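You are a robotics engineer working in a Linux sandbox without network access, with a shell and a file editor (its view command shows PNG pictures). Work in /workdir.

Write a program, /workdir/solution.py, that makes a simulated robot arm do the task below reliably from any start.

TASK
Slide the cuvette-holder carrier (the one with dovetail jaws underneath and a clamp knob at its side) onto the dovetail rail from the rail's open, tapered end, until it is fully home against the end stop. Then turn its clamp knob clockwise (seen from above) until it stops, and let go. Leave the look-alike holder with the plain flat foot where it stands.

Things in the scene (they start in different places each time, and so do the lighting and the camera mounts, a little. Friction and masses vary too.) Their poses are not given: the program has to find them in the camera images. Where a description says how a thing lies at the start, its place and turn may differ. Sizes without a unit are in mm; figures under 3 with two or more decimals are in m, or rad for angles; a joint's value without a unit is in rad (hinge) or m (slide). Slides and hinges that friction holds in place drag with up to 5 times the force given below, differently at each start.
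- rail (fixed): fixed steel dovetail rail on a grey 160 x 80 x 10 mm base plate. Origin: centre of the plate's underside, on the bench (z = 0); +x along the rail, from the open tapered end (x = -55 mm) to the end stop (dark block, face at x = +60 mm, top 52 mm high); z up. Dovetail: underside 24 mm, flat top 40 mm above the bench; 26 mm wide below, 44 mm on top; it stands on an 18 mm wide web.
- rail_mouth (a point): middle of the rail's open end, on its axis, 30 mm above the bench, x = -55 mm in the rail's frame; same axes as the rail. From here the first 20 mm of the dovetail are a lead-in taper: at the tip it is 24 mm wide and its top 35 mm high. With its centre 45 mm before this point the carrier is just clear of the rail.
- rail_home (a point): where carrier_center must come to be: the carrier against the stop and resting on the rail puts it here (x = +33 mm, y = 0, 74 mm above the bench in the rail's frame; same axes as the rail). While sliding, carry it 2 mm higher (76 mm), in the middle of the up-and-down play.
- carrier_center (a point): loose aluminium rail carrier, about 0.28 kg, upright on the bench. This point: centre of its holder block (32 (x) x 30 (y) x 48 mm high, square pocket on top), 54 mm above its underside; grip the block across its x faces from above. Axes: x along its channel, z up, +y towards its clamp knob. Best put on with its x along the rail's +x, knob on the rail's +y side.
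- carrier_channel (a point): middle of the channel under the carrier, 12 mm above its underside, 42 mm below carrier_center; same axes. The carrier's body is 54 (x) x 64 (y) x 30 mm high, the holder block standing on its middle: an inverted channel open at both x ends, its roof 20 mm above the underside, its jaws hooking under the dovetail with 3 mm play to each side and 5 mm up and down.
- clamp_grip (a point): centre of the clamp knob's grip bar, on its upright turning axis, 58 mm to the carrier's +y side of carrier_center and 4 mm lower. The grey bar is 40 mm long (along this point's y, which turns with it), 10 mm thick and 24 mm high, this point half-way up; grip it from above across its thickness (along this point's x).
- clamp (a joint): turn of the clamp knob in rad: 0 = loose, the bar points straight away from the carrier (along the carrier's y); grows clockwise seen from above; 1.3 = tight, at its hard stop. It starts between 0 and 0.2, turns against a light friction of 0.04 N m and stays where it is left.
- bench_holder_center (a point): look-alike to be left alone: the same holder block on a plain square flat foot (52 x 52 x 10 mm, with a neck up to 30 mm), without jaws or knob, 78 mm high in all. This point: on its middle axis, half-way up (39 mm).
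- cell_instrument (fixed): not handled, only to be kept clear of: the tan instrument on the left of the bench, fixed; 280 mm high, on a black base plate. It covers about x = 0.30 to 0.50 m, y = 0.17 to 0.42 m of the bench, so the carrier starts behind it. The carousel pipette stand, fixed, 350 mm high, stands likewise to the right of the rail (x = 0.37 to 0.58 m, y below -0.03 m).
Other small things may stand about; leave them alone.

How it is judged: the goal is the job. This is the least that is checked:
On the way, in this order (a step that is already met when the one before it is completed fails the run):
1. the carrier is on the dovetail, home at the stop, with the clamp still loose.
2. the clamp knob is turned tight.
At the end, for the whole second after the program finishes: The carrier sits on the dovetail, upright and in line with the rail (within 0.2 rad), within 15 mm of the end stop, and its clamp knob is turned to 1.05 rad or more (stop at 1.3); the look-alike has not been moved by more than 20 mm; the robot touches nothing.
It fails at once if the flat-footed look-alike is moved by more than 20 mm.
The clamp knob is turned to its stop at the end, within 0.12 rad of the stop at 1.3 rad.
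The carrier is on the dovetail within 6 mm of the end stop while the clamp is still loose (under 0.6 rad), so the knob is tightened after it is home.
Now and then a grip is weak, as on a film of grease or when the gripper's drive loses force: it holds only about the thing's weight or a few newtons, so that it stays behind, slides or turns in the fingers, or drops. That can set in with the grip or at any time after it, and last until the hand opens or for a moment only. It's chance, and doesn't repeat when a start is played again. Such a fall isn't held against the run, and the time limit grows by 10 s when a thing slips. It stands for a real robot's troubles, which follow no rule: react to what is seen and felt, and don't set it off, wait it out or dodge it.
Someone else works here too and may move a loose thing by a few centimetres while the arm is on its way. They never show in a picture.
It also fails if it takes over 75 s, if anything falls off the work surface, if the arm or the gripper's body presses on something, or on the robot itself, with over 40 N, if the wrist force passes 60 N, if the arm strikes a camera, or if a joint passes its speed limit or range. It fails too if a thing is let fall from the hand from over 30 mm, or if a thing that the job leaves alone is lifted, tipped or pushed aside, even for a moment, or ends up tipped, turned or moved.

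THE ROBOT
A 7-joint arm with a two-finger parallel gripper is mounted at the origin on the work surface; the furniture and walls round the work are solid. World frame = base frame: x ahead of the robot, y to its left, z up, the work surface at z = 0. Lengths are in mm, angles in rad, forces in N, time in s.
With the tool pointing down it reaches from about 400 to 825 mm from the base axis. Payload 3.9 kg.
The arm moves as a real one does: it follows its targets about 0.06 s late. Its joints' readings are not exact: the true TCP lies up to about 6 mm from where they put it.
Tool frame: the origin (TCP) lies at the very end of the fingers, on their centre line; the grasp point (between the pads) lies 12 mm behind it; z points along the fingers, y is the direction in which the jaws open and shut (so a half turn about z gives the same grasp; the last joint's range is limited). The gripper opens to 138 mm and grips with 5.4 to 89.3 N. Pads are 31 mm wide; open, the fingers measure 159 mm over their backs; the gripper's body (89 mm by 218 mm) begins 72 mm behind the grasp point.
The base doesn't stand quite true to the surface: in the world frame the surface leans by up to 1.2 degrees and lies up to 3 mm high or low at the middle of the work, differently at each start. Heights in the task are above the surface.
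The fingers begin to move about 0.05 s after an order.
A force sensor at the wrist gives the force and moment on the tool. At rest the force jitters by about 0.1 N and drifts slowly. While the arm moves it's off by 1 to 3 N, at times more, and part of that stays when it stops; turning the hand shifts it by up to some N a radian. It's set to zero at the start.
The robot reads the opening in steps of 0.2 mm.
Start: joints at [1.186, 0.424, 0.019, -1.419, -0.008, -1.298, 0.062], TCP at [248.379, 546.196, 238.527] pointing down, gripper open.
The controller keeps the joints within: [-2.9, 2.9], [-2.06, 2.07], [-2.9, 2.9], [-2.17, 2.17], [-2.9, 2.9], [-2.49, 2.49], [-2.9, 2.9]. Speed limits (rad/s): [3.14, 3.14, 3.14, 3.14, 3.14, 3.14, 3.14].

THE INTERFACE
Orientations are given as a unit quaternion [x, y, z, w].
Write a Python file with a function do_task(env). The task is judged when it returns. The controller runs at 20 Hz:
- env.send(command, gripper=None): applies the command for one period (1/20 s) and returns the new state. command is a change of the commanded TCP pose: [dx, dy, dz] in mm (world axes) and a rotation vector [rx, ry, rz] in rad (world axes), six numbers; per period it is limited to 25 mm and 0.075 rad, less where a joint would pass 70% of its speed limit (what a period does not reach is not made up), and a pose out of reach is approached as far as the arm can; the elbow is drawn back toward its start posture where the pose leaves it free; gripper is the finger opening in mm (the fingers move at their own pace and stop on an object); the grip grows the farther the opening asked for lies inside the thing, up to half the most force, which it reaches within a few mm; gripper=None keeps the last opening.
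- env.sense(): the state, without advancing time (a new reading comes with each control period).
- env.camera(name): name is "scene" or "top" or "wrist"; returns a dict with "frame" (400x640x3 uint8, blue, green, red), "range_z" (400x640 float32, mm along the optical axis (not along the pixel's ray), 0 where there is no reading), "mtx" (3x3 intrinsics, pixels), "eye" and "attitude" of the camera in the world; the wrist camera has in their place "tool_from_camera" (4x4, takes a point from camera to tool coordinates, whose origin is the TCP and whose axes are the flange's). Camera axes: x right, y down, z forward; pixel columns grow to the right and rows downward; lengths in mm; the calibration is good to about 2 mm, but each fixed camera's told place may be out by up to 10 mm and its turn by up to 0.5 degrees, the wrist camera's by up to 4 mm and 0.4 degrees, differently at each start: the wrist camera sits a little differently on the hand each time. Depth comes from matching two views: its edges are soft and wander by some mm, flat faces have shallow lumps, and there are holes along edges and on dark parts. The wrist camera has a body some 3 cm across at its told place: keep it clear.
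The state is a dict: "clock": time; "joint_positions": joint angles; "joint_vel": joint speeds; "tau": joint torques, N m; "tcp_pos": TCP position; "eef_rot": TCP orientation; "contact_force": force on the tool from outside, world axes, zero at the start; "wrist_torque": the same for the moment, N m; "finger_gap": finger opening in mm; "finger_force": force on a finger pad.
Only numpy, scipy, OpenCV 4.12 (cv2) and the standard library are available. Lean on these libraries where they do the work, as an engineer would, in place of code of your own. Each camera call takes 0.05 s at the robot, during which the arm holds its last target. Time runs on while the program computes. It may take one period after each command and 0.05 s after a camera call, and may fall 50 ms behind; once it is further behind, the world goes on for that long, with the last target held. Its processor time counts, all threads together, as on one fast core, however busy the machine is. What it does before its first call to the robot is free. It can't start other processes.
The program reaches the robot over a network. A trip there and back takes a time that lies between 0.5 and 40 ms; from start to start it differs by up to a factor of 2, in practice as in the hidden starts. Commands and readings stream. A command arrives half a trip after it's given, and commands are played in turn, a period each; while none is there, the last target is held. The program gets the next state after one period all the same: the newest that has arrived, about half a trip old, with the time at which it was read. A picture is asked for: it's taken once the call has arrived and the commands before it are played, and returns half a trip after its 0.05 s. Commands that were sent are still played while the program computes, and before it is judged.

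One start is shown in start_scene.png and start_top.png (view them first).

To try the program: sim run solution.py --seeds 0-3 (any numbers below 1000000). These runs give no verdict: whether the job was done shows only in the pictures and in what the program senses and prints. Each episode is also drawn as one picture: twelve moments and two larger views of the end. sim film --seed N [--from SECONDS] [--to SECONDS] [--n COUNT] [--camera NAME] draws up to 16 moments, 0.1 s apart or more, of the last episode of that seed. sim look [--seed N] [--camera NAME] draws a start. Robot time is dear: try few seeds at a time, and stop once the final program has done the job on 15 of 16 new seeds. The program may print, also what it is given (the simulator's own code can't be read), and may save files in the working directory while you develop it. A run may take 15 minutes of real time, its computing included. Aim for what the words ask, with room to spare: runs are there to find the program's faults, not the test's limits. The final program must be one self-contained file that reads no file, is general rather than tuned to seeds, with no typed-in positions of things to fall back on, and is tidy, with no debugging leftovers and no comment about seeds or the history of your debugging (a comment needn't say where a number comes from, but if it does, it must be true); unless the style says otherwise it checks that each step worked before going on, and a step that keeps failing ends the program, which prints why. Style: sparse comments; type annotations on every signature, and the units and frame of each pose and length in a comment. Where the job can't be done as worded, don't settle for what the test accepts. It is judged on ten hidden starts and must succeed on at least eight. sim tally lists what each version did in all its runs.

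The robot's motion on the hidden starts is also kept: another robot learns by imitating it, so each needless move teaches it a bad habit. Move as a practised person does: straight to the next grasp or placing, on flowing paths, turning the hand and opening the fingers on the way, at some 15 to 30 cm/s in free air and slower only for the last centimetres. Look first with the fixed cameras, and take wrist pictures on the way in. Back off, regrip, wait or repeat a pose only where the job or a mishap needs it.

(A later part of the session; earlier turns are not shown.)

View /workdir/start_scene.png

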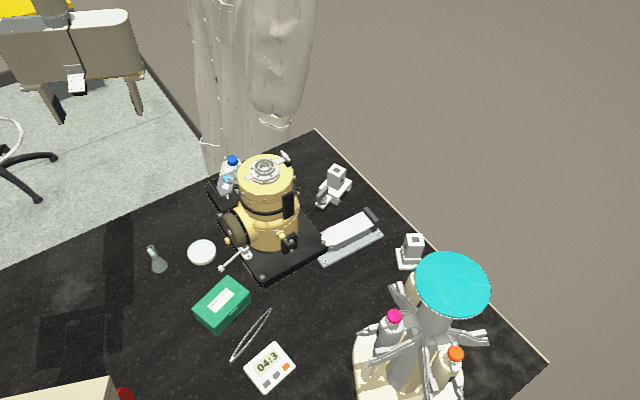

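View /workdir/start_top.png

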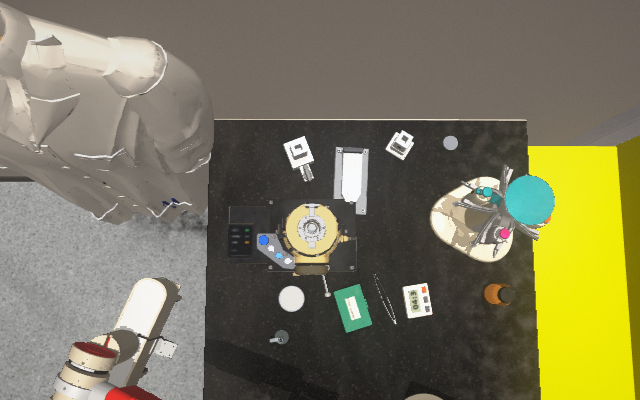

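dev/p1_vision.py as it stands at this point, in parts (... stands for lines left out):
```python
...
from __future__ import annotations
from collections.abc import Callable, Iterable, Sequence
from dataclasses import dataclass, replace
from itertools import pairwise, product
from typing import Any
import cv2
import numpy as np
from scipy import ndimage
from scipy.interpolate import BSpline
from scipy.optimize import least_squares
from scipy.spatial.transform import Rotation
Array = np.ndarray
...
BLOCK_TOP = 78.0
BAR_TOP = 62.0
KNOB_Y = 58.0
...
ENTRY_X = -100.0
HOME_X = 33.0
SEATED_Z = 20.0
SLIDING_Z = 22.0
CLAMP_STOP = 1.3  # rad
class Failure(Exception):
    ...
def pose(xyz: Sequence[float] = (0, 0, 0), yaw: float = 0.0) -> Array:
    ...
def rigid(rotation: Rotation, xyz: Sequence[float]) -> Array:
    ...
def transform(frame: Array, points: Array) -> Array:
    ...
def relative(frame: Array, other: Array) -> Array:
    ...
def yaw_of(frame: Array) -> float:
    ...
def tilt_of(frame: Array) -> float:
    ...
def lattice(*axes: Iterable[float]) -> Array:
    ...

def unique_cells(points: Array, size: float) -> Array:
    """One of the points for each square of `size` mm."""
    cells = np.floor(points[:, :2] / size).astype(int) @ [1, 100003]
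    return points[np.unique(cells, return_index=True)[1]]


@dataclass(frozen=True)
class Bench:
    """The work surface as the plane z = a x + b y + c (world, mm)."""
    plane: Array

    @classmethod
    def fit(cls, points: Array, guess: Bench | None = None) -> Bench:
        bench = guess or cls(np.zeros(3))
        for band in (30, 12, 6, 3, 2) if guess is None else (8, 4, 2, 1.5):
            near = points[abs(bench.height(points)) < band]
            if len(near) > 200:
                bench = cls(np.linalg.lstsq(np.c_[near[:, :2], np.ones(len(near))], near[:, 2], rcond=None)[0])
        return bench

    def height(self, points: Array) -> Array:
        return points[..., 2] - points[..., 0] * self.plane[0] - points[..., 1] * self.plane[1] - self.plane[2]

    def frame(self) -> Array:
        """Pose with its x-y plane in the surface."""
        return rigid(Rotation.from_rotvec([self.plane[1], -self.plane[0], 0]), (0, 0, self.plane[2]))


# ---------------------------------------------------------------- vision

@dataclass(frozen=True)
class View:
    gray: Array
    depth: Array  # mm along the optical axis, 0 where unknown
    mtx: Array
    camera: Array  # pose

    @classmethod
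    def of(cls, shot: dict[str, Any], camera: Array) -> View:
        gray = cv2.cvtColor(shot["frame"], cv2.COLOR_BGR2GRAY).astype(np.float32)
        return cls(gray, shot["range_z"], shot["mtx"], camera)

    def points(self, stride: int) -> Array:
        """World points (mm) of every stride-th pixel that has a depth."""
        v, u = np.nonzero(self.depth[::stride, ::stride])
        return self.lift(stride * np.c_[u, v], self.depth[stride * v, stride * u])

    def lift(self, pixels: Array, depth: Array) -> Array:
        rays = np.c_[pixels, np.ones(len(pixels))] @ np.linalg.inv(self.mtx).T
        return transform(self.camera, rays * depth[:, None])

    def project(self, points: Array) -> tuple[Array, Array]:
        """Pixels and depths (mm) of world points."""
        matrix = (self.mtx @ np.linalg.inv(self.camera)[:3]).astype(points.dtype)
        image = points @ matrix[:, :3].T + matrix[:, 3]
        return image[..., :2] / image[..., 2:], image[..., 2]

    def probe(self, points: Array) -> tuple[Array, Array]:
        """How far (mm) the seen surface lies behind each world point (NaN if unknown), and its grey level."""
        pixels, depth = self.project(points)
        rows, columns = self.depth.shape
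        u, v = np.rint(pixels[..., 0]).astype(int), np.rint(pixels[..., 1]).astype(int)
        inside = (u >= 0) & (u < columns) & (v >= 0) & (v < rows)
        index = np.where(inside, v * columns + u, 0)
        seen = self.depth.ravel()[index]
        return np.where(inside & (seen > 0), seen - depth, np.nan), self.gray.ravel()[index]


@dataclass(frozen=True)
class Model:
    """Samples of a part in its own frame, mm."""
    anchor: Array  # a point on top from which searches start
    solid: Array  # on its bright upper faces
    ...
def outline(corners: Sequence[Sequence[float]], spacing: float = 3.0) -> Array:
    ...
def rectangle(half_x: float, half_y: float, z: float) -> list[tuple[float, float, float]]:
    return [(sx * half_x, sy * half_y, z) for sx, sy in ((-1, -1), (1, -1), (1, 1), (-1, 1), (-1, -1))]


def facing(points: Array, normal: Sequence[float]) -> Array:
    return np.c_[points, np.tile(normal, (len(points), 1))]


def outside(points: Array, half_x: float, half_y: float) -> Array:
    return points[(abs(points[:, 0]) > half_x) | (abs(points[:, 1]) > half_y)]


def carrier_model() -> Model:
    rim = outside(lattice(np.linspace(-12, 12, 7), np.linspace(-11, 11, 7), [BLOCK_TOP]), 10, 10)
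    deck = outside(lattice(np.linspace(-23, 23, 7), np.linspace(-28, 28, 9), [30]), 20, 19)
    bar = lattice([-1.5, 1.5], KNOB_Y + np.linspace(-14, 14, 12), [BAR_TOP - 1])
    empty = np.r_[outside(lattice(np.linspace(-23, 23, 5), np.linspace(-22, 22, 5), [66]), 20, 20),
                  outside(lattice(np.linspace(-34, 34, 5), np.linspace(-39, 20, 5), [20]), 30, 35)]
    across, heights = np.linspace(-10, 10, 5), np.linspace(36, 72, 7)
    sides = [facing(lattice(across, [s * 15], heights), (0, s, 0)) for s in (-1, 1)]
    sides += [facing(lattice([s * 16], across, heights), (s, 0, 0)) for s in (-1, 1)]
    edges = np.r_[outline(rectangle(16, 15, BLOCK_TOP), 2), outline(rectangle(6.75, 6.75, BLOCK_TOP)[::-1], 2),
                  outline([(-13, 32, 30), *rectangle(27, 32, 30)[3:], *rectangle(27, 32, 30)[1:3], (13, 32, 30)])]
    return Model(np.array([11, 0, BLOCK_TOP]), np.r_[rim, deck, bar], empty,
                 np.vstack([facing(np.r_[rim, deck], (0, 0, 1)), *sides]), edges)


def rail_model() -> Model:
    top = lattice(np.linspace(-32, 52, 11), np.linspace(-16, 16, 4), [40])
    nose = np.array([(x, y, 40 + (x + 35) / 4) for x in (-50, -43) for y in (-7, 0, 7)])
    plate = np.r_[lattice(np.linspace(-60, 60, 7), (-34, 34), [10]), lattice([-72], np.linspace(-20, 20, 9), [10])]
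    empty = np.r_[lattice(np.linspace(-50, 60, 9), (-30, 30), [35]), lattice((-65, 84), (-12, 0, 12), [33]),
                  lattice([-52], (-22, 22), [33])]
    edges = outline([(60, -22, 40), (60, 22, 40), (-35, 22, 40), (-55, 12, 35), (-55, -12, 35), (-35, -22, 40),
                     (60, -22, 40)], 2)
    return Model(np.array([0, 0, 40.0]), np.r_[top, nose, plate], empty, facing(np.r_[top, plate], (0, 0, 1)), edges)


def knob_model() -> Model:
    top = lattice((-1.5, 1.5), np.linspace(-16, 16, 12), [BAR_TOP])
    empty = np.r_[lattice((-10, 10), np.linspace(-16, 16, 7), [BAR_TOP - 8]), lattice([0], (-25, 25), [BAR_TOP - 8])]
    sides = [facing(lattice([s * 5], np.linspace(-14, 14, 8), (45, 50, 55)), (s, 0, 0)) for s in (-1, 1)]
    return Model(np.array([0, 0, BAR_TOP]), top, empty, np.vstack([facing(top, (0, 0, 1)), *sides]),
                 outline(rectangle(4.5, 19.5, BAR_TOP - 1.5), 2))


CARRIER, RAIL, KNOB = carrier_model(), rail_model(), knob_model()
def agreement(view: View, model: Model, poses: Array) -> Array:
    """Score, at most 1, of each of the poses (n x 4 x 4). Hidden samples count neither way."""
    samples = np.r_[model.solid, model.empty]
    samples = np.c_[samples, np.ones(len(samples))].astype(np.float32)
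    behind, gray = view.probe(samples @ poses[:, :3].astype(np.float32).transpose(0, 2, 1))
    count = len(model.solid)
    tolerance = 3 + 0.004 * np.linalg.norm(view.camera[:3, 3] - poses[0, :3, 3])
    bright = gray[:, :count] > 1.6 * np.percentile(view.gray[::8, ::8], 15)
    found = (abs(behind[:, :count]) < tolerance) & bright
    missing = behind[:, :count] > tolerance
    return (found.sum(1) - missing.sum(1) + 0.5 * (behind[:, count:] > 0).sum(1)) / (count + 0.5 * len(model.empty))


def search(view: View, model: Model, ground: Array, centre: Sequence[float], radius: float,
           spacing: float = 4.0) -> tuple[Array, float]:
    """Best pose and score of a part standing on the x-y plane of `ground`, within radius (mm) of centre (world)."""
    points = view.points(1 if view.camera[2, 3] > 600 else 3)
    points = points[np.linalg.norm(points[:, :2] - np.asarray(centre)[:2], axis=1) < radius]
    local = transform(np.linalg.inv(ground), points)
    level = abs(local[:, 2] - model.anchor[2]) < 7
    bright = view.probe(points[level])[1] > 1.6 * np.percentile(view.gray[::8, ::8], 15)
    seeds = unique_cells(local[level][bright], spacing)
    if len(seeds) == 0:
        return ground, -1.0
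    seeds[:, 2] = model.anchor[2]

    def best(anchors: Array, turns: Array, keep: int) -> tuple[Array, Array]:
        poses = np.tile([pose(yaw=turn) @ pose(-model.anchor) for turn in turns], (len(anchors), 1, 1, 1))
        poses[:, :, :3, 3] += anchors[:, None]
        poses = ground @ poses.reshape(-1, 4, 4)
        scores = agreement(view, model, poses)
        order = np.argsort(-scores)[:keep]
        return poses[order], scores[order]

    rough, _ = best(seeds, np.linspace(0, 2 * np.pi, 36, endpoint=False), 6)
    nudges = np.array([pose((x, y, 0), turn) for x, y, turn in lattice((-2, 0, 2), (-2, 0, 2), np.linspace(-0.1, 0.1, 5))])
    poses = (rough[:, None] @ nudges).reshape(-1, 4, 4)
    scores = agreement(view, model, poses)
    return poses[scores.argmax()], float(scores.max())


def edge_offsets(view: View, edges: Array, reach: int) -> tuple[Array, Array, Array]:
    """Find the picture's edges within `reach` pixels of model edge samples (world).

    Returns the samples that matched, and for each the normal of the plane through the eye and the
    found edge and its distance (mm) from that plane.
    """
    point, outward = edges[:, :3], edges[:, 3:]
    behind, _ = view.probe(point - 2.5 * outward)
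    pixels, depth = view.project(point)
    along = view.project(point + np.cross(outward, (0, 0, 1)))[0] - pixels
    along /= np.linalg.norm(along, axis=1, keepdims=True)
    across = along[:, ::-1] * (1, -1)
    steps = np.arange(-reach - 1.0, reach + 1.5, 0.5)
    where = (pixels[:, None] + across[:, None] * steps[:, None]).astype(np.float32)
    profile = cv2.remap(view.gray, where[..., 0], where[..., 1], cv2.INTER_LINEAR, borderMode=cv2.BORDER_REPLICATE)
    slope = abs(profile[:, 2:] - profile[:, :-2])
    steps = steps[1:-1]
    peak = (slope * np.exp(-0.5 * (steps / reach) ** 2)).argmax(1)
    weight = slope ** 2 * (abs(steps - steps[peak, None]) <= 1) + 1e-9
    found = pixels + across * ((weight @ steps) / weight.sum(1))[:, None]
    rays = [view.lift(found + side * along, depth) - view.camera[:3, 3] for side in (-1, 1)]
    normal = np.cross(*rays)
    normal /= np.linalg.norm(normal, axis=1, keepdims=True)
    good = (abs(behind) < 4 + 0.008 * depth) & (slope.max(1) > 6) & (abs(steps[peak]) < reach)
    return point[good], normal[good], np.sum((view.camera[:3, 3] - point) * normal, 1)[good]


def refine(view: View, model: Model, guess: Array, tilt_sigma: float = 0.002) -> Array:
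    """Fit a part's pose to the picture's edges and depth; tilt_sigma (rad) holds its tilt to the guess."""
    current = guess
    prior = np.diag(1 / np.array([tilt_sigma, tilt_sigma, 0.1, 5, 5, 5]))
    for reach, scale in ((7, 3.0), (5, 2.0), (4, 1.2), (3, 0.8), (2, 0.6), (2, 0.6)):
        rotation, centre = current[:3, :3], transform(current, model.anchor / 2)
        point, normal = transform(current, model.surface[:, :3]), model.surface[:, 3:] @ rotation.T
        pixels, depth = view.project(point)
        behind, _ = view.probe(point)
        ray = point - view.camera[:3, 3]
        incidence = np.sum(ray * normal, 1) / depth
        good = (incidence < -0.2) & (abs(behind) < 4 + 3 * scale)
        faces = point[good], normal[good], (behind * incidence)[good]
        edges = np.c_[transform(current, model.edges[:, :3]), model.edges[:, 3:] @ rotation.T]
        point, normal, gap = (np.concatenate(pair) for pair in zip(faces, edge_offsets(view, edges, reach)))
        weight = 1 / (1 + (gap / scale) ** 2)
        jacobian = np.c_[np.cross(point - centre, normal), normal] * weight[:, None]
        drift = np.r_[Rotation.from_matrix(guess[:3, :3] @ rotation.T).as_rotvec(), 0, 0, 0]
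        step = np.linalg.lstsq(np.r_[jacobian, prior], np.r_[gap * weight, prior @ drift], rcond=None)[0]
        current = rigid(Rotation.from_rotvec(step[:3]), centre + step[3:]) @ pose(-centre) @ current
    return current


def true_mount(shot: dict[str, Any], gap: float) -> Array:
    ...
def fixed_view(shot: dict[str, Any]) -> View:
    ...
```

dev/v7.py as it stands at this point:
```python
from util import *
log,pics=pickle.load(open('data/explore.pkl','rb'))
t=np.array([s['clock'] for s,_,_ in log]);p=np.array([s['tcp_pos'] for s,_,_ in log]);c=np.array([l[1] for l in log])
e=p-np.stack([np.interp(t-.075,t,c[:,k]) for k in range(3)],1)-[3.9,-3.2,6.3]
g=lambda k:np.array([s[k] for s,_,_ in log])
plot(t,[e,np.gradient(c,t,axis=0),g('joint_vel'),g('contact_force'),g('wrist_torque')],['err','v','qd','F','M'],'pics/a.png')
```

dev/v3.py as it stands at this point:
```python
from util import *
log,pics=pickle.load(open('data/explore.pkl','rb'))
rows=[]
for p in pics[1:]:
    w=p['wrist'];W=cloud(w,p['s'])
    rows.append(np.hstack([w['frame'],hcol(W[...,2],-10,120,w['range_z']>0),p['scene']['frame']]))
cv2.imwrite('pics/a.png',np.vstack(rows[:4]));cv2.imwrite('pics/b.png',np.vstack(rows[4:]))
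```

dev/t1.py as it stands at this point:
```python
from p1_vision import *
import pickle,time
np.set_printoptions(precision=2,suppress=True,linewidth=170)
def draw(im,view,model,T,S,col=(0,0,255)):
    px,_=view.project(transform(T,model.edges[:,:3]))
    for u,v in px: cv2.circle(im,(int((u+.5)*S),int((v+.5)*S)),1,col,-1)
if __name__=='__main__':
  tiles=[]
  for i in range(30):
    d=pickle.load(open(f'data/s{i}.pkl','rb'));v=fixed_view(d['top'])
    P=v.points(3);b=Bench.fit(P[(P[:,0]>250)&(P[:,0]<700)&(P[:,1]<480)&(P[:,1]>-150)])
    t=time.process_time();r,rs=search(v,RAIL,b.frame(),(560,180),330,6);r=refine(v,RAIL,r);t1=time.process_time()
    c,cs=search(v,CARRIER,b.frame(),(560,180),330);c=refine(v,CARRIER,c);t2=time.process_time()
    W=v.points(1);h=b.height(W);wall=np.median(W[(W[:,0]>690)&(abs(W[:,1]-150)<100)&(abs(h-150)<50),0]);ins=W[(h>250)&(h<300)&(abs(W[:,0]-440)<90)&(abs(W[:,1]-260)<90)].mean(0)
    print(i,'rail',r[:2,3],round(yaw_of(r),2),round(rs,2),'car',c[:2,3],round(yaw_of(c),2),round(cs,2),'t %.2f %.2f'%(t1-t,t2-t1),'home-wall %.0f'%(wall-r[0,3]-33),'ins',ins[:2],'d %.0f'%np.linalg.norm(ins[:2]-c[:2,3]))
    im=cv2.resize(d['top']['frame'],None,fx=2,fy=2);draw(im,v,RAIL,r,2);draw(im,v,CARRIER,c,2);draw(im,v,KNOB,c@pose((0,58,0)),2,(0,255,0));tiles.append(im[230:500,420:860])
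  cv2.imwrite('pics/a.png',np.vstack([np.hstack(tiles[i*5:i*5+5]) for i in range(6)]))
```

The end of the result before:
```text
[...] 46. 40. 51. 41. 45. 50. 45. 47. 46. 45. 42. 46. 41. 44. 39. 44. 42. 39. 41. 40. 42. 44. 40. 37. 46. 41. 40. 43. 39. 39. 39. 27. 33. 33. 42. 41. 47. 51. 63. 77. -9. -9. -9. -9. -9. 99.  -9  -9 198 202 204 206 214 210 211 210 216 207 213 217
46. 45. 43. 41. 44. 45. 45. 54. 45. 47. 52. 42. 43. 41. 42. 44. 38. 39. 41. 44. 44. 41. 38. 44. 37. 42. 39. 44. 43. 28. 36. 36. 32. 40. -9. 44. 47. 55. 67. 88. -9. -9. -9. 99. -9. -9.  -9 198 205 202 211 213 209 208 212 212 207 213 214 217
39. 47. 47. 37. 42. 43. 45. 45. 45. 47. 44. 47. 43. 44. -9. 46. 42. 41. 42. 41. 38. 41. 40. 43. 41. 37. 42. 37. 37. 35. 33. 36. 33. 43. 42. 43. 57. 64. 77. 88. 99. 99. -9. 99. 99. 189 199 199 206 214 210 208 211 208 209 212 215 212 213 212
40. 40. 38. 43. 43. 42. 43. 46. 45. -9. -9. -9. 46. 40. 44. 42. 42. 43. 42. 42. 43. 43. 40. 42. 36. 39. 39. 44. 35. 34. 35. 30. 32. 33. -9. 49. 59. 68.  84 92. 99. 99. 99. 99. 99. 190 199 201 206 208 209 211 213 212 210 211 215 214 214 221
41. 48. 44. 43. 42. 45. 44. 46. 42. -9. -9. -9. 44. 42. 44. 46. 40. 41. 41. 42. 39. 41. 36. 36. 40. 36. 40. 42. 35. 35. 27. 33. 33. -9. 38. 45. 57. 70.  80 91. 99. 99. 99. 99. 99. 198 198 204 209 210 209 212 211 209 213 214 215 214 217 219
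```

```bash
cd /workdir; python - <<'E'
f='dev/p1_vision.py';s=open(f).read()
def rep(a,b):
    global s
    assert a in s,a
    s=s.replace(a,b)
rep("solid: Array  # on its bright upper faces","solid: Array  # on its bright upper faces: rows of point, how much lower it reads in blurred depth")
rep("def outside(","""def sagging(points: Array, sag: float) -> Array:
    return np.c_[points, np.full(len(points), sag)]


def outside(""")
rep("np.r_[rim, deck, bar], empty,\n                 np.vstack","np.r_[sagging(rim, 11), sagging(deck, 0), sagging(bar, 11)], empty,\n                 np.vstack")
rep("""                  lattice([-52], (-22, 22), [33])]""","""                  lattice((-56, -50), (-22, 22), [30]), lattice([-62], (-8, 0, 8), [30])]""")
rep("""    edges = outline([(60, -22, 40), (60, 22, 40), (-35, 22, 40), (-55, 12, 35), (-55, -12, 35), (-35, -22, 40),
                     (60, -22, 40)], 2)
    return Model(np.array([0, 0, 40.0]), np.r_[top, nose, plate], empty, facing(np.r_[top, plate], (0, 0, 1)), edges)""",
"""    edges = np.r_[outline([(60, -22, 40), (60, 22, 40), (-35, 22, 40), (-55, 12, 35), (-55, -12, 35), (-35, -22, 40),
                           (60, -22, 40)], 2), outline([(-80, 36, 9), (-80, -36, 9)], 4)]
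    stop = lattice([66], np.linspace(-15, 15, 7), [52])
    return Model(np.array([0, 0, 40.0]), np.r_[sagging(top, 1), sagging(nose, 4), sagging(plate, 0), sagging(stop, 6)],
                 empty, facing(np.r_[top, plate], (0, 0, 1)), edges)""")
rep("lattice([-72], np.linspace(-20, 20, 9), [10])]","lattice((-76, -68), np.linspace(-20, 20, 6), [10])]")
rep("BAR_TOP]), top, empty,","BAR_TOP]), sagging(top, 11), empty,")
rep("np.r_[model.solid, model.empty]","np.r_[model.solid[:, :3], model.empty]")
rep("""    tolerance = 3 + 0.004 * np.linalg.norm(view.camera[:3, 3] - poses[0, :3, 3])
    bright = gray[:, :count] > 1.6 * np.percentile(view.gray[::8, ::8], 15)
    found = (abs(behind[:, :count]) < tolerance) & bright
    missing = behind[:, :count] > tolerance
""","""    blur = view.blur(poses[0, :3, 3])
    error = behind[:, :count] - blur * model.solid[:, 3]
    tolerance = 4 + blur * (3 + 0.3 * model.solid[:, 3])
    found = (abs(error) < tolerance) & view.bright(gray[:, :count])
    missing = error > tolerance
""")
rep("""

@dataclass(frozen=True)
class Model:""","""
    def bright(self, gray: Array) -> Array:
        \"\"\"Whether grey levels stand out from the dark bench.\"\"\"
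        return gray > 1.6 * np.percentile(self.gray[::8, ::8], 15)

    def blur(self, point: Array) -> float:
        \"\"\"How much the depth is smeared at a world point: 0 close up, 1 at the top camera's range.\"\"\"
        footprint = np.linalg.norm(self.camera[:3, 3] - point) / self.mtx[0, 0]
        return float(np.clip((footprint - 0.7) / 1.5, 0, 1))


@dataclass(frozen=True)
class Model:""")
rep("""    points = view.points(1 if view.camera[2, 3] > 600 else 3)
""","""    blur = view.blur(np.asarray(centre))
    points = view.points(2 if blur > 0.3 else 4)
""")
rep("""    level = abs(local[:, 2] - model.anchor[2]) < 7
    bright = view.probe(points[level])[1] > 1.6 * np.percentile(view.gray[::8, ::8], 15)
    seeds = unique_cells(local[level][bright], spacing)
""","""    level = abs(local[:, 2] - model.anchor[2] + blur * model.solid[0, 3]) < 7
    seeds = unique_cells(local[level][view.bright(view.probe(points[level])[1])], spacing)
""")
rep("""    def best(anchors: Array, turns: Array, keep: int) -> tuple[Array, Array]:
        poses = np.tile([pose(yaw=turn) @ pose(-model.anchor) for turn in turns], (len(anchors), 1, 1, 1))
        poses[:, :, :3, 3] += anchors[:, None]
        poses = ground @ poses.reshape(-1, 4, 4)
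        scores = agreement(view, model, poses)
        order = np.argsort(-scores)[:keep]
        return poses[order], scores[order]

    rough, _ = best(seeds, np.linspace(0, 2 * np.pi, 36, endpoint=False), 6)
""","""    turns = [pose(yaw=turn) @ pose(-model.anchor) for turn in np.linspace(0, 2 * np.pi, 36, endpoint=False)]
    poses = np.tile(turns, (len(seeds), 1, 1, 1))
    poses[:, :, :3, 3] += seeds[:, None]
    poses = ground @ poses.reshape(-1, 4, 4)
    rough = poses[np.argsort(-agreement(view, model, poses))[:8]]
""")
rep("""    seeds[:, 2] = model.anchor[2]

""","""    seeds[:, 2] = model.anchor[2]
""")
rep("good = (abs(behind) < 4 + 0.008 * depth) &","good = (abs(behind) < 6 + 16 * view.blur(point[0])) &")
rep("good = (incidence < -0.2) & (abs(behind) < 4 + 3 * scale)","good = (incidence < -0.2) & (abs(behind) < 4 + 3 * scale) & sharp")
rep("""    current = guess
    prior = np.diag(1 / np.array([tilt_sigma, tilt_sigma, 0.1, 5, 5, 5]))""","""    current = guess
    sharp = view.blur(guess[:3, 3]) < 0.5
    prior = np.diag(1 / np.array([tilt_sigma, tilt_sigma, 0.1, 5, 5, 5 if sharp else 0.01]))""")
rep("for reach, scale in ((7, 3.0), (5, 2.0), (4, 1.2), (3, 0.8), (2, 0.6), (2, 0.6)):","for reach, scale in ((7, 3.0), (5, 2.0), (4, 1.2), (3, 0.8), (2, 0.6), (2, 0.6)) if sharp else [(2, 3.0)] * 3:")
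open(f,'w').write(s)
E
sed -i 's/(560,180)/(560,180,0)/g; s/(h>250)&(h<300)/(h>200)\&(h<300)/' dev/t1.py
export OMP_NUM_THREADS=1 OPENBLAS_NUM_THREADS=1; python dev/t1.py
cat > dev/t3.py <<'E'
from t1 import *
log,pics=pickle.load(open('data/explore.pkl','rb'));d=pickle.load(open('data/s2.pkl','rb'))
M=true_mount(d['wrist'],137.5);tiles=[]
for i,m in ((1,CARRIER),(2,CARRIER),(3,CARRIER),(4,CARRIER),(4,RAIL),(5,RAIL),(6,RAIL),(7,RAIL)):
    p=pics[i];v=View.of(p['wrist'],rigid(Rotation.from_quat(p['s']['eef_rot']),p['s']['tcp_pos'])@M)
    t=time.process_time();b=Bench.fit(v.points(6));T0,sc=search(v,m,b.frame(),(610,310,0) if m is CARRIER else (510,50,0),80);t1=time.process_time();T=refine(v,m,T0);t2=time.process_time()
    T6=refine(v,m,T,0.05)
    print(i,b.plane*[1000,1000,1],T0[:3,3],T[:3,3],'yaw %.3f %.3f sc %.2f t %.3f %.3f'%(yaw_of(T0),yaw_of(T),sc,t1-t,t2-t1),T6[:3,3],T6[:2,2]*1000)
    im=cv2.resize(p['wrist']['frame'],None,fx=3,fy=3,interpolation=cv2.INTER_CUBIC);draw(im,v,m,T,3)
    if m is CARRIER:
        K=refine(v,KNOB,T@pose((0,58,0),-.1));draw(im,v,KNOB,K,3,(0,255,0));print('  knob',relative(T,K)[:3,3],yaw_of(relative(T,K)))
    u,w=(v.project(transform(T,m.anchor[None]))[0][0]*3).astype(int);im=cv2.copyMakeBorder(im,400,400,400,400,0);tiles.append(im[w+150:w+600,u+100:u+720])
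cv2.imwrite('pics/b.png',np.vstack([np.hstack(tiles[i*2:i*2+2]) for i in range(4)]))
E
python dev/t3.py
```

View /workdir/pics/a.png

View /workdir/pics/b.png

```text
0 rail [591.14  73.32] -0.13 0.91 car [590.07 266.78] -0.38 0.73 t 0.18 0.04 home-wall 100 ins [440.74 252.05] d 150
1 rail [571.16 151.29] 0.12 0.91 car [534.84 263.15] -1.66 0.63 t 0.08 0.05 home-wall 113 ins [431.84 266.09] d 103
2 rail [509.    52.65] -0.11 0.92 car [613.06 309.36] -2.39 0.66 t 0.09 0.04 home-wall 184 ins [438.75 254.19] d 183
3 rail [489.17 129.19] 0.02 0.83 car [455.96 416.14] -1.31 0.6 t 0.08 0.05 home-wall 196 ins [430.98 246.61] d 171
4 rail [553.86 168.  ] -0.12 0.76 car [500.81 308.65] -0.24 0.46 t 0.07 0.04 home-wall 126 ins [431.02 259.91] d 85
5 rail [556.31  52.3 ] -0.07 0.79 car [561.03 253.99] -3.06 0.72 t 0.07 0.04 home-wall 130 ins [433.37 252.72] d 128
6 rail [548.91 107.04] -0.03 0.9 car [516.69 268.81] -0.41 0.53 t 0.07 0.03 home-wall 140 ins [437.04 250.75] d 82
7 rail [481.88 116.68] -0.07 0.9 car [507.51 369.71] -2.5 0.58 t 0.08 0.04 home-wall 205 ins [432.1  253.49] d 139
8 rail [514.89  44.1 ] 0.07 0.92 car [634.3  209.05] 0.84 0.79 t 0.07 0.04 home-wall 174 ins [433.9 251.5] d 205
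9 rail [565.34 120.02] 0.06 0.9 car [543.79 295.63] 1.99 0.46 t 0.07 0.03 home-wall 135 ins [447.   261.55] d 103
10 rail [598.52 128.26] -0.1 0.91 car [476.98 431.99] -1.26 0.67 t 0.07 0.04 home-wall 90 ins [436.93 257.74] d 179
11 rail [487.62  75.45] -0.12 0.88 car [641.49 238.88] 2.7 0.65 t 0.08 0.04 home-wall 188 ins [421.07 255.18] d 221
12 rail [589.23  88.28] -0.09 0.81 car [547.9  399.27] 0.85 0.68 t 0.08 0.04 home-wall 95 ins [430.4  262.88] d 180
13 rail [580.9   85.64] -0.07 0.96 car [556.4  344.68] 1.06 0.65 t 0.07 0.03 home-wall 116 ins [443.4  260.14] d 141
14 rail [538.96 100.15] 0.1 0.97 car [586.72 289.55] 0.64 0.55 t 0.10 0.05 home-wall 146 ins [428.91 268.35] d 159
15 rail [520.9   93.42] -0.12 0.81 car [529.19 229.78] 2.69 0.69 t 0.10 0.04 home-wall 169 ins [432.42 256.26] d 100
16 rail [601.34  48.54] -0.04 0.9 car [530.25 221.13] -0.54 0.66 t 0.09 0.04 home-wall 83 ins [430.28 251.15] d 104
17 rail [596.55  58.44] -0.04 0.82 car [461.09 148.47] -1.75 0.5 t 0.08 0.04 home-wall 78 ins [424.64 257.54] d 115
18 rail [517.44  84.13] -0.11 0.87 car [533.33 251.23] 1.97 0.47 t 0.10 0.04 home-wall 171 ins [433.69 261.29] d 100
19 rail [542.84 150.24] -0.11 0.82 car [582.6  276.51] 2.72 0.64 t 0.08 0.03 home-wall 150 ins [438.69 263.48] d 144
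20 rail [478.3  34.6] 0.01 0.87 car [450.29 154.93] -2.2 0.53 t 0.06 0.04 home-wall 203 ins [431.12 248.51] d 96
21 rail [550.73 106.03] -0.11 0.86 car [508.3 314.9] -1.08 0.51 t 0.07 0.03 home-wall 146 ins [446.89 264.01] d 80
22 rail [542.03  80.68] 0.03 0.95 car [494.42 193.48] 2.86 0.53 t 0.08 0.04 home-wall 142 ins [432.97 251.95] d 85
23 rail [587.38 139.68] -0.11 0.88 car [486.09 338.73] 0.24 0.58 t 0.09 0.04 home-wall 99 ins [432.29 251.65] d 102
24 rail [523.32 163.49] 0.0 0.82 car [528.14 321.41] -2.38 0.74 t 0.08 0.04 home-wall 154 ins [424.5  262.98] d 119
25 rail [541.78  34.5 ] -0.03 0.96 car [551.88 221.97] 1.23 0.68 t 0.08 0.04 home-wall 140 ins [428.63 253.75] d 127
26 rail [578.43  46.37] 0.05 0.81 car [538.55 309.15] 1.35 0.59 t 0.11 0.03 home-wall 97 ins [424.63 262.08] d 123
27 rail [596.25 138.47] -0.04 0.81 car [525.06 378.44] -0.41 0.67 t 0.07 0.04 home-wall 95 ins [436.47 248.54] d 157
28 rail [552.66 186.54] -0.11 0.79 car [586.23 387.26] -2.64 0.52 t 0.07 0.03 home-wall 134 ins [427.84 265.23] d 200
29 rail [591.28 170.09] -0.05 0.9 car [501.87 319.52] -1.5 0.56 t 0.06 0.03 home-wall 94 ins [432.51 259.92] d 91
1 [13.23 16.31 -9.44] [611.3  308.63   3.69] [611.57 308.06   3.79] yaw -2.393 -2.385 sc 0.90 t 0.022 0.005 [611.55 308.59   3.76] [-13.58 -25.47]
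  knob [-0.07 58.63 -0.69] -0.15050128804611476
2 [13.44 14.98 -9.34] [627.38 300.99   3.6 ] [628.5  298.31   3.66] yaw -2.393 -2.390 sc 0.72 t 0.019 0.005 [628.52 298.42   3.66] [-14.35 -17.77]
  knob [ 0.57 58.22 -0.16] -0.13494460063891187
3 [12.53 12.44 -7.9 ] [629.34 297.95   3.7 ] [628.28 297.8    3.9 ] yaw -2.393 -2.390 sc 0.89 t 0.017 0.005 [628.45 298.21   4.01] [-12.56 -20.2 ]
  knob [ 0.71 58.28 -0.11] -0.13178112536548672
4 [10.4  10.16 -6.59] [629.62 298.02   2.99] [629.1  295.44   3.23] yaw -2.443 -2.396 sc 0.83 t 0.018 0.004 [629.24 295.56   3.24] [-13.41 -13.26]
  knob [-0.47 57.96 -0.33] -0.10764657481597709
4 [10.4  10.16 -6.59] [517.62  42.47  -0.77] [517.73  45.99  -0.79] yaw 3.042 3.021 sc 0.36 t 0.029 0.005 [518.84  45.82  -0.58] [ 7.99 -3.52]
5 [ 9.21 12.07 -5.75] [508.73  43.67  -0.54] [509.57  47.84  -0.44] yaw -0.100 -0.111 sc 0.53 t 0.047 0.005 [510.77  47.75  -0.42] [-18.85 -11.96]
6 [ 7.91 12.78 -5.31] [505.71  49.75  -0.67] [505.86  48.12  -0.51] yaw -0.075 -0.111 sc 1.00 t 0.099 0.005 [506.14  48.66  -0.56] [-18.03 -26.87]
7 [ 5.93 13.89 -4.64] [504.37  51.15  -0.94] [506.18  48.13  -0.71] yaw -0.125 -0.112 sc 0.98 t 0.062 0.005 [506.3   48.71  -0.67] [-11.7 -29.2]
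```

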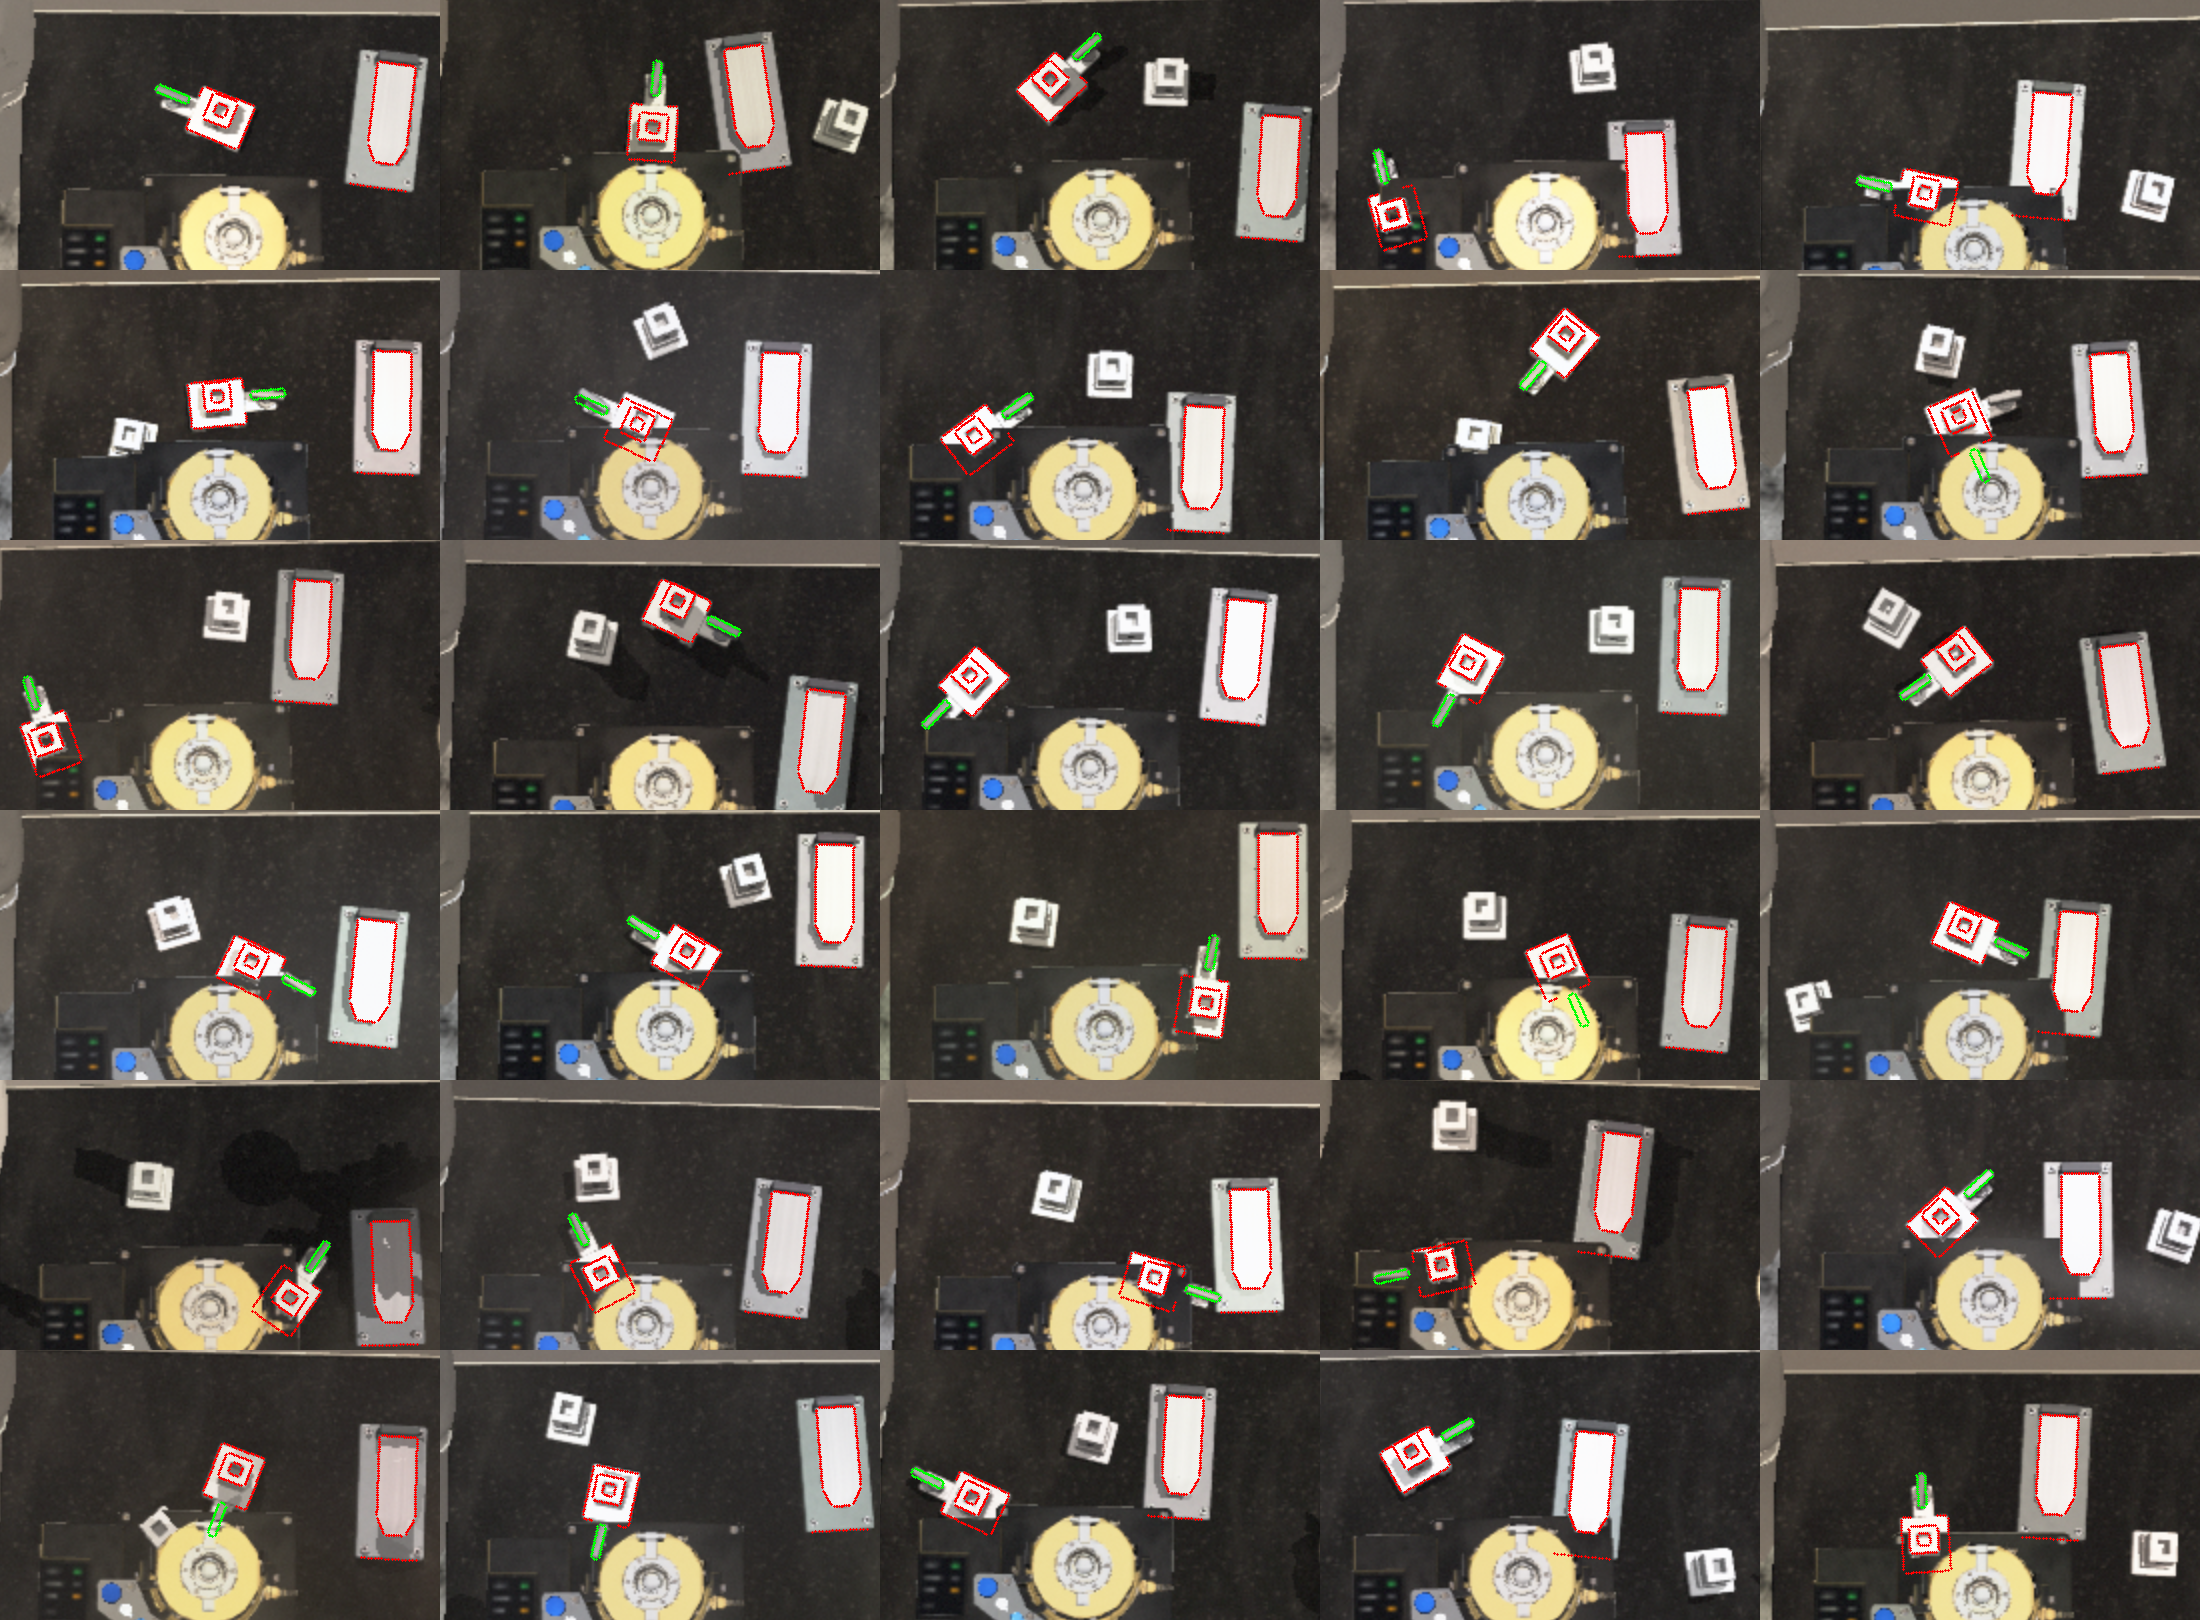

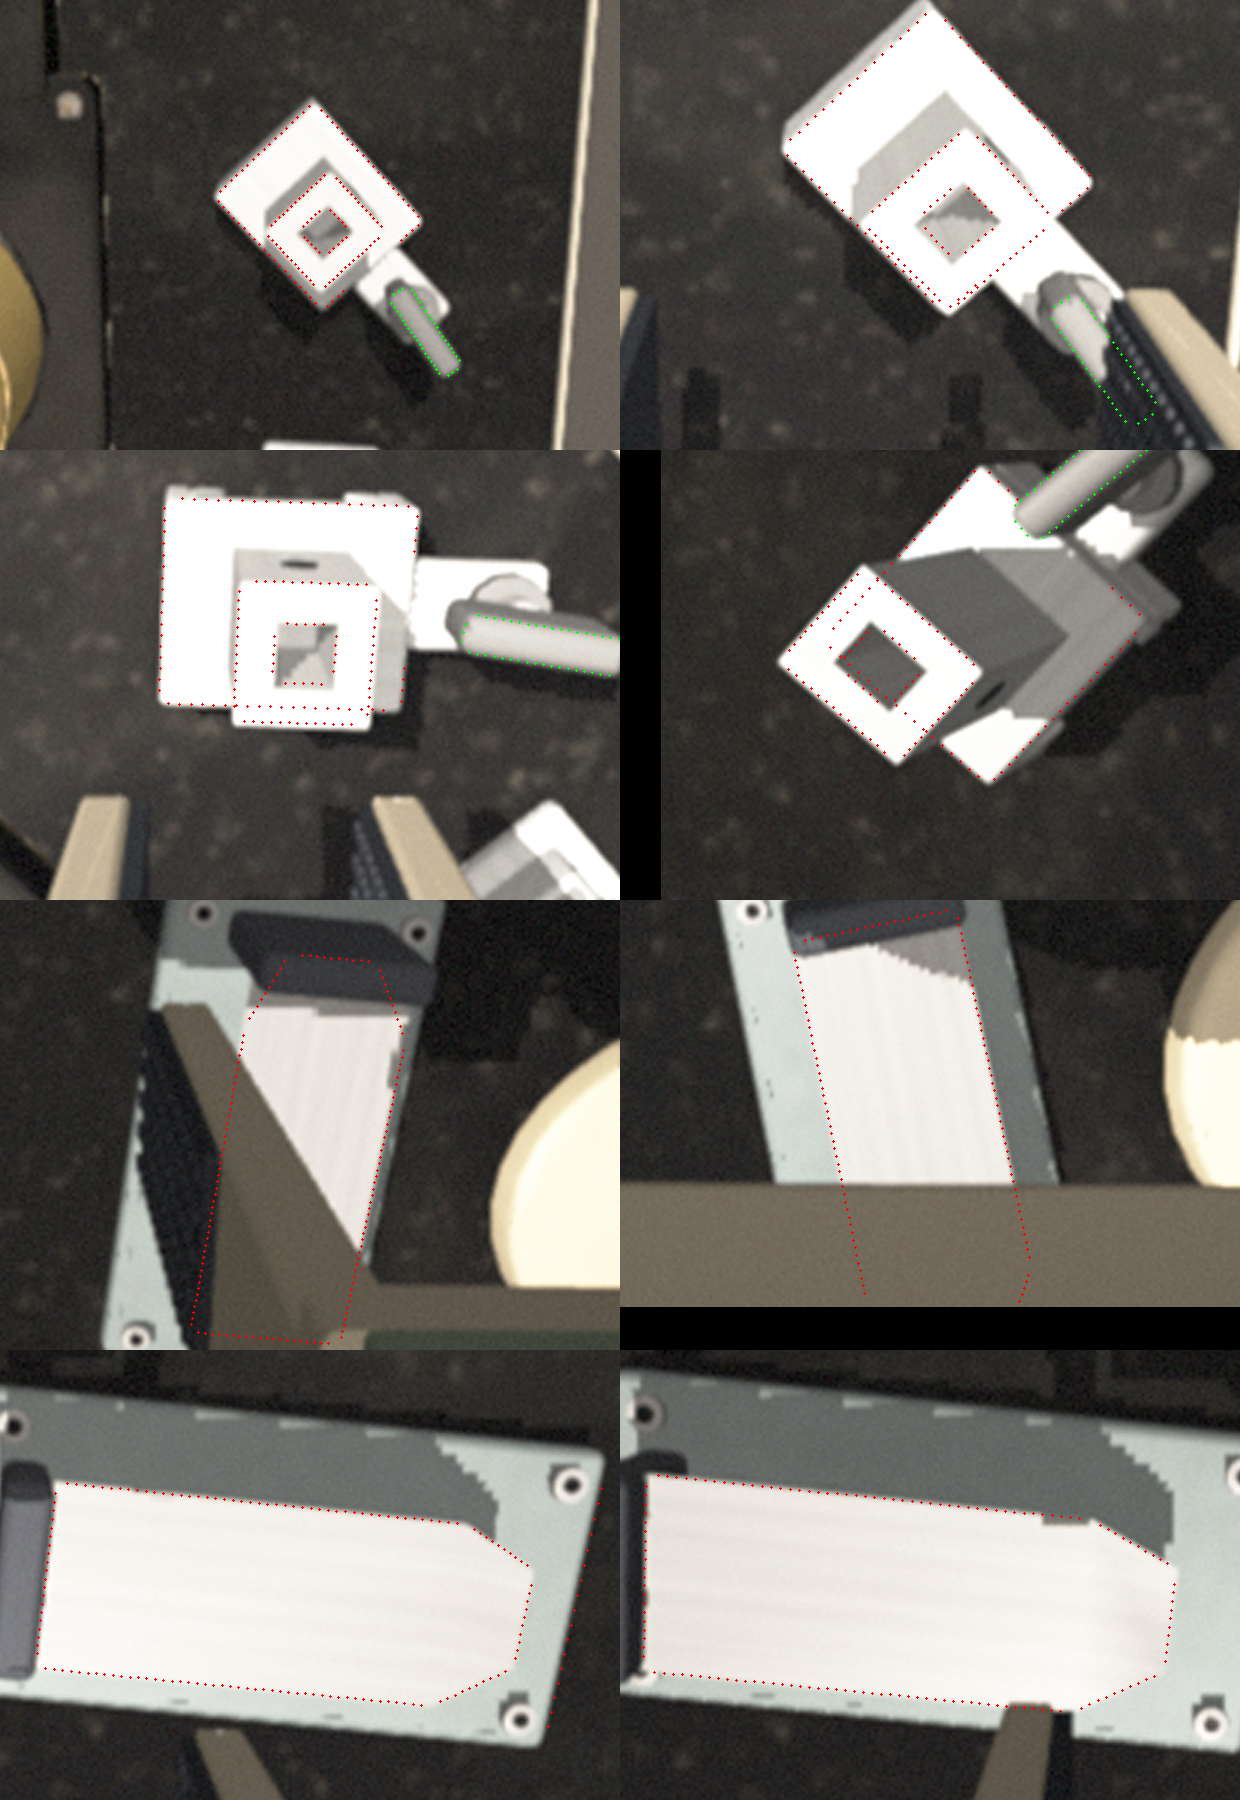

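```bash
cd /workdir; export OMP_NUM_THREADS=1 OPENBLAS_NUM_THREADS=1
cat > dev/t4.py <<'E'
from t1 import *
from scipy.spatial import cKDTree
def top_map(P,h,lo,n,size=2):
    H=np.full(n,-99.,np.float32);c=np.floor((P[:,:2]-lo)/size).astype(int);k=((c>=0)&(c<n)).all(1)
    np.maximum.at(H,tuple(c[k].T),h[k]);return H
tiles=[];res=[]
for i in range(30):
    d=pickle.load(open(f'data/s{i}.pkl','rb'));v=fixed_view(d['top'])
    P=v.points(3);b=Bench.fit(P[(P[:,0]>250)&(P[:,0]<700)&(P[:,1]<480)&(P[:,1]>-150)])
    c,cs=search(v,CARRIER,b.frame(),(560,180,0),330);c=refine(v,CARRIER,c)
    e,g=v.probe(transform(c,CARRIER.solid[-24:,:3]));
    s=d['s'];tool=rigid(Rotation.from_quat(s['eef_rot']),s['tcp_pos'])
    w=View.of(d['wrist'],tool@true_mount(d['wrist'],137.5));W=w.points(3);W=W[W[:,2]<120];bw=Bench.fit(W)
    # register: compare the wrist points' heights with the top picture's, over xy shifts
    hw=np.clip(bw.height(W),-30,None);k=(hw>-10);W=W[k];hw=hw[k]
    t=time.process_time()
    sh=lattice(np.arange(-20,21,2),np.arange(-20,21,2),[0]);U=unique_cells(np.c_[W[:,:2],hw],5);U[:,2]-=b.height(U*[1,1,0])
    be,_=v.probe((U[None]+sh[:,None]).astype(np.float32));cost=np.nanmean(np.minimum(abs(be),15)**2,1);o=sh[cost.argmin()]
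    T=v.points(1);h=b.height(T);ins=T[(h>200)&(h<300)&(abs(T[:,0]-440)<90)&(abs(T[:,1]-260)<90)].mean(0)
    wall=np.median(T[(T[:,0]>690)&(abs(T[:,1]-150)<100)&(abs(h-150)<50),0])
    print(i,'bar sag',np.nanpercentile(e,[10,50,90]).round(),'n',len(U),'shift',o[:2],ins[:2],(ins-o)[:2],round(wall-o[0],1),'dz %.1f'%(bw.height(np.array([[330,430,0.]]))-b.height(np.array([[330,430,0.]])))[0],(bw.plane-b.plane)[:2]*1000,bw.plane[:2]*1000,'%.3f'%(time.process_time()-t))
    res.append(np.r_[ins[:2],(ins-o)[:2]-bw.plane[:2]*-230,wall,wall-o[0]])
print(np.mean(res,0),np.std(res,0))
E
python dev/t4.py
```

```text
0 bar sag [14. 24. 39.] n 3103 shift [2. 2.] [440.74 252.05] [438.74 250.05] 722.6 dz 1.4 [1.51 6.12] [-2.38 15.88] 0.109
1 bar sag [ 5. 14. 32.] n 3070 shift [-12.  14.] [431.84 266.09] [443.84 252.09] 729.3 dz -11.6 [ 6.11 -4.05] [-15.49   0.98] 0.084
2 bar sag [ 6. 11. 16.] n 3097 shift [2. 4.] [438.75 254.19] [436.75 250.19] 723.8 dz 8.2 [6.3  1.84] [10.05 16.07] 0.061
3 bar sag [ 7. 12. 19.] n 3181 shift [-6. -6.] [430.98 246.61] [436.98 252.61] 724.0 dz -7.7 [ 2.88 10.24] [19.81  8.98] 0.064
4 bar sag [ 9. 21. 36.] n 2795 shift [-6.  4.] [431.02 259.91] [437.02 255.91] 719.0 dz -6.1 [5.84 5.11] [-9.97 -0.85] 0.058
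5 bar sag [ 5. 12. 18.] n 2707 shift [-4.  2.] [433.37 252.72] [437.37 250.72] 723.5 dz -4.3 [8.08 5.33] [ 4.01 21.1 ] 0.054
6 bar sag [16. 26. 45.] n 3008 shift [-4. -4.] [437.04 250.75] [441.04 254.75] 726.4 dz -5.4 [1.81 9.41] [-13.19   6.35] 0.057
7 bar sag [ 8. 14. 29.] n 3059 shift [-2. -2.] [432.1  253.49] [434.1  255.49] 722.4 dz -6.4 [-3.72 -1.72] [12.03 16.27] 0.052
8 bar sag [ 7. 12. 21.] n 3141 shift [ 0. -6.] [433.9 251.5] [433.9 257.5] 722.2 dz 1.1 [7.44 2.87] [-0.95 -0.39] 0.055
9 bar sag [-164. -156. -149.] n 3067 shift [6. 4.] [447.   261.55] [441.   257.55] 727.4 dz -0.8 [5.41 8.83] [-7.42 -0.36] 0.056
10 bar sag [ 2. 10. 19.] n 2887 shift [-6.  6.] [436.93 257.74] [442.93 251.74] 727.5 dz -2.2 [ 1.83 -1.84] [-13.16  12.35] 0.051
11 bar sag [ 8. 12. 17.] n 3266 shift [-14.  -2.] [421.07 255.18] [435.07 257.18] 723.1 dz -5.2 [16.71 -0.41] [16.   -6.73] 0.059
12 bar sag [ 9. 13. 17.] n 3170 shift [0. 8.] [430.4  262.88] [430.4  254.88] 717.1 dz -8.5 [-5.61  1.03] [12.95 -4.43] 0.055
13 bar sag [ 3.  9. 14.] n 2955 shift [6. 8.] [443.4  260.14] [437.4  252.14] 723.9 dz -1.3 [2.1  2.76] [-3.23 10.85] 0.054
14 bar sag [ 8. 15. 26.] n 3310 shift [-8.  8.] [428.91 268.35] [436.91 260.35] 726.1 dz 0.1 [3.72 7.3 ] [11.12 -0.7 ] 0.063
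15 bar sag [ 4.  9. 13.] n 3056 shift [-6.  8.] [432.42 256.26] [438.42 248.26] 728.8 dz -7.5 [ 7.2  -3.41] [ 2.26 14.98] 0.058
16 bar sag [ 6. 11. 18.] n 3211 shift [-12.  -6.] [430.28 251.15] [442.28 257.15] 729.8 dz -11.2 [ 7.07 13.16] [ 2.42 -4.31] 0.063
17 bar sag [11. 18. 39.] n 2903 shift [-14.   8.] [424.64 257.54] [438.64 249.54] 721.7 dz -10.6 [14.   -0.18] [10.96 17.27] 0.051
18 bar sag [-149. -144. -141.] n 3260 shift [ 0. 10.] [433.69 261.29] [433.69 251.29] 721.2 dz -12.0 [ 6.76 -1.36] [20.06  6.62] 0.060
19 bar sag [ 3.  9. 14.] n 3179 shift [ 0. 12.] [438.69 263.48] [438.69 251.48] 725.5 dz -4.8 [7.24 4.22] [16.68 16.27] 0.057
20 bar sag [ 8. 14. 24.] n 3178 shift [-10. -12.] [431.12 248.51] [441.12 260.51] 723.9 dz 9.1 [7.36 9.07] [ 11.83 -11.4 ] 0.058
21 bar sag [ 6. 10. 15.] n 2823 shift [10.  8.] [446.89 264.01] [436.89 256.01] 719.8 dz 8.9 [ 4.45 -0.8 ] [-9.9  -5.99] 0.055
22 bar sag [ 5. 11. 21.] n 3100 shift [-6. -4.] [432.97 251.95] [438.97 255.95] 723.4 dz 6.9 [6.75 5.54] [-2.64  0.09] 0.063
23 bar sag [ 3.  8. 14.] n 3180 shift [-2. -4.] [432.29 251.65] [434.29 255.65] 721.2 dz -13.6 [ 7.03 -0.88] [12.06 -9.15] 0.061
24 bar sag [ 7. 11. 19.] n 2841 shift [-10.  14.] [424.5  262.98] [434.5  248.98] 720.2 dz -7.4 [10.62  4.09] [14.91 23.24] 0.056
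25 bar sag [-165. -155.    1.] n 3198 shift [-14.  -2.] [428.63 253.75] [442.63 255.75] 728.8 dz -7.4 [ 7.47 14.64] [-14.65   2.98] 0.064
26 bar sag [ 1.  8. 18.] n 3351 shift [-16.   8.] [424.63 262.08] [440.63 254.08] 724.2 dz -3.3 [4.58 2.89] [-3.51 -4.1 ] 0.063
27 bar sag [ 7. 14. 24.] n 2985 shift [ 0. -6.] [436.47 248.54] [436.47 254.54] 724.0 dz -6.0 [13.25 11.4 ] [21.38 16.41] 0.054
28 bar sag [ 9. 14. 20.] n 2914 shift [-4.  8.] [427.84 265.23] [431.84 257.23] 723.5 dz -2.9 [8.52 3.2 ] [18.63  8.75] 0.059
29 bar sag [ 6. 13. 23.] n 3308 shift [-8.  2.] [432.51 259.92] [440.51 257.92] 726.7 dz -8.3 [10.04  5.87] [  2.67 -15.53] 0.069
[433.17 257.05 438.71 255.41 719.43 724.03] [6.09 5.83 2.56 2.1  6.18 3.09]
```

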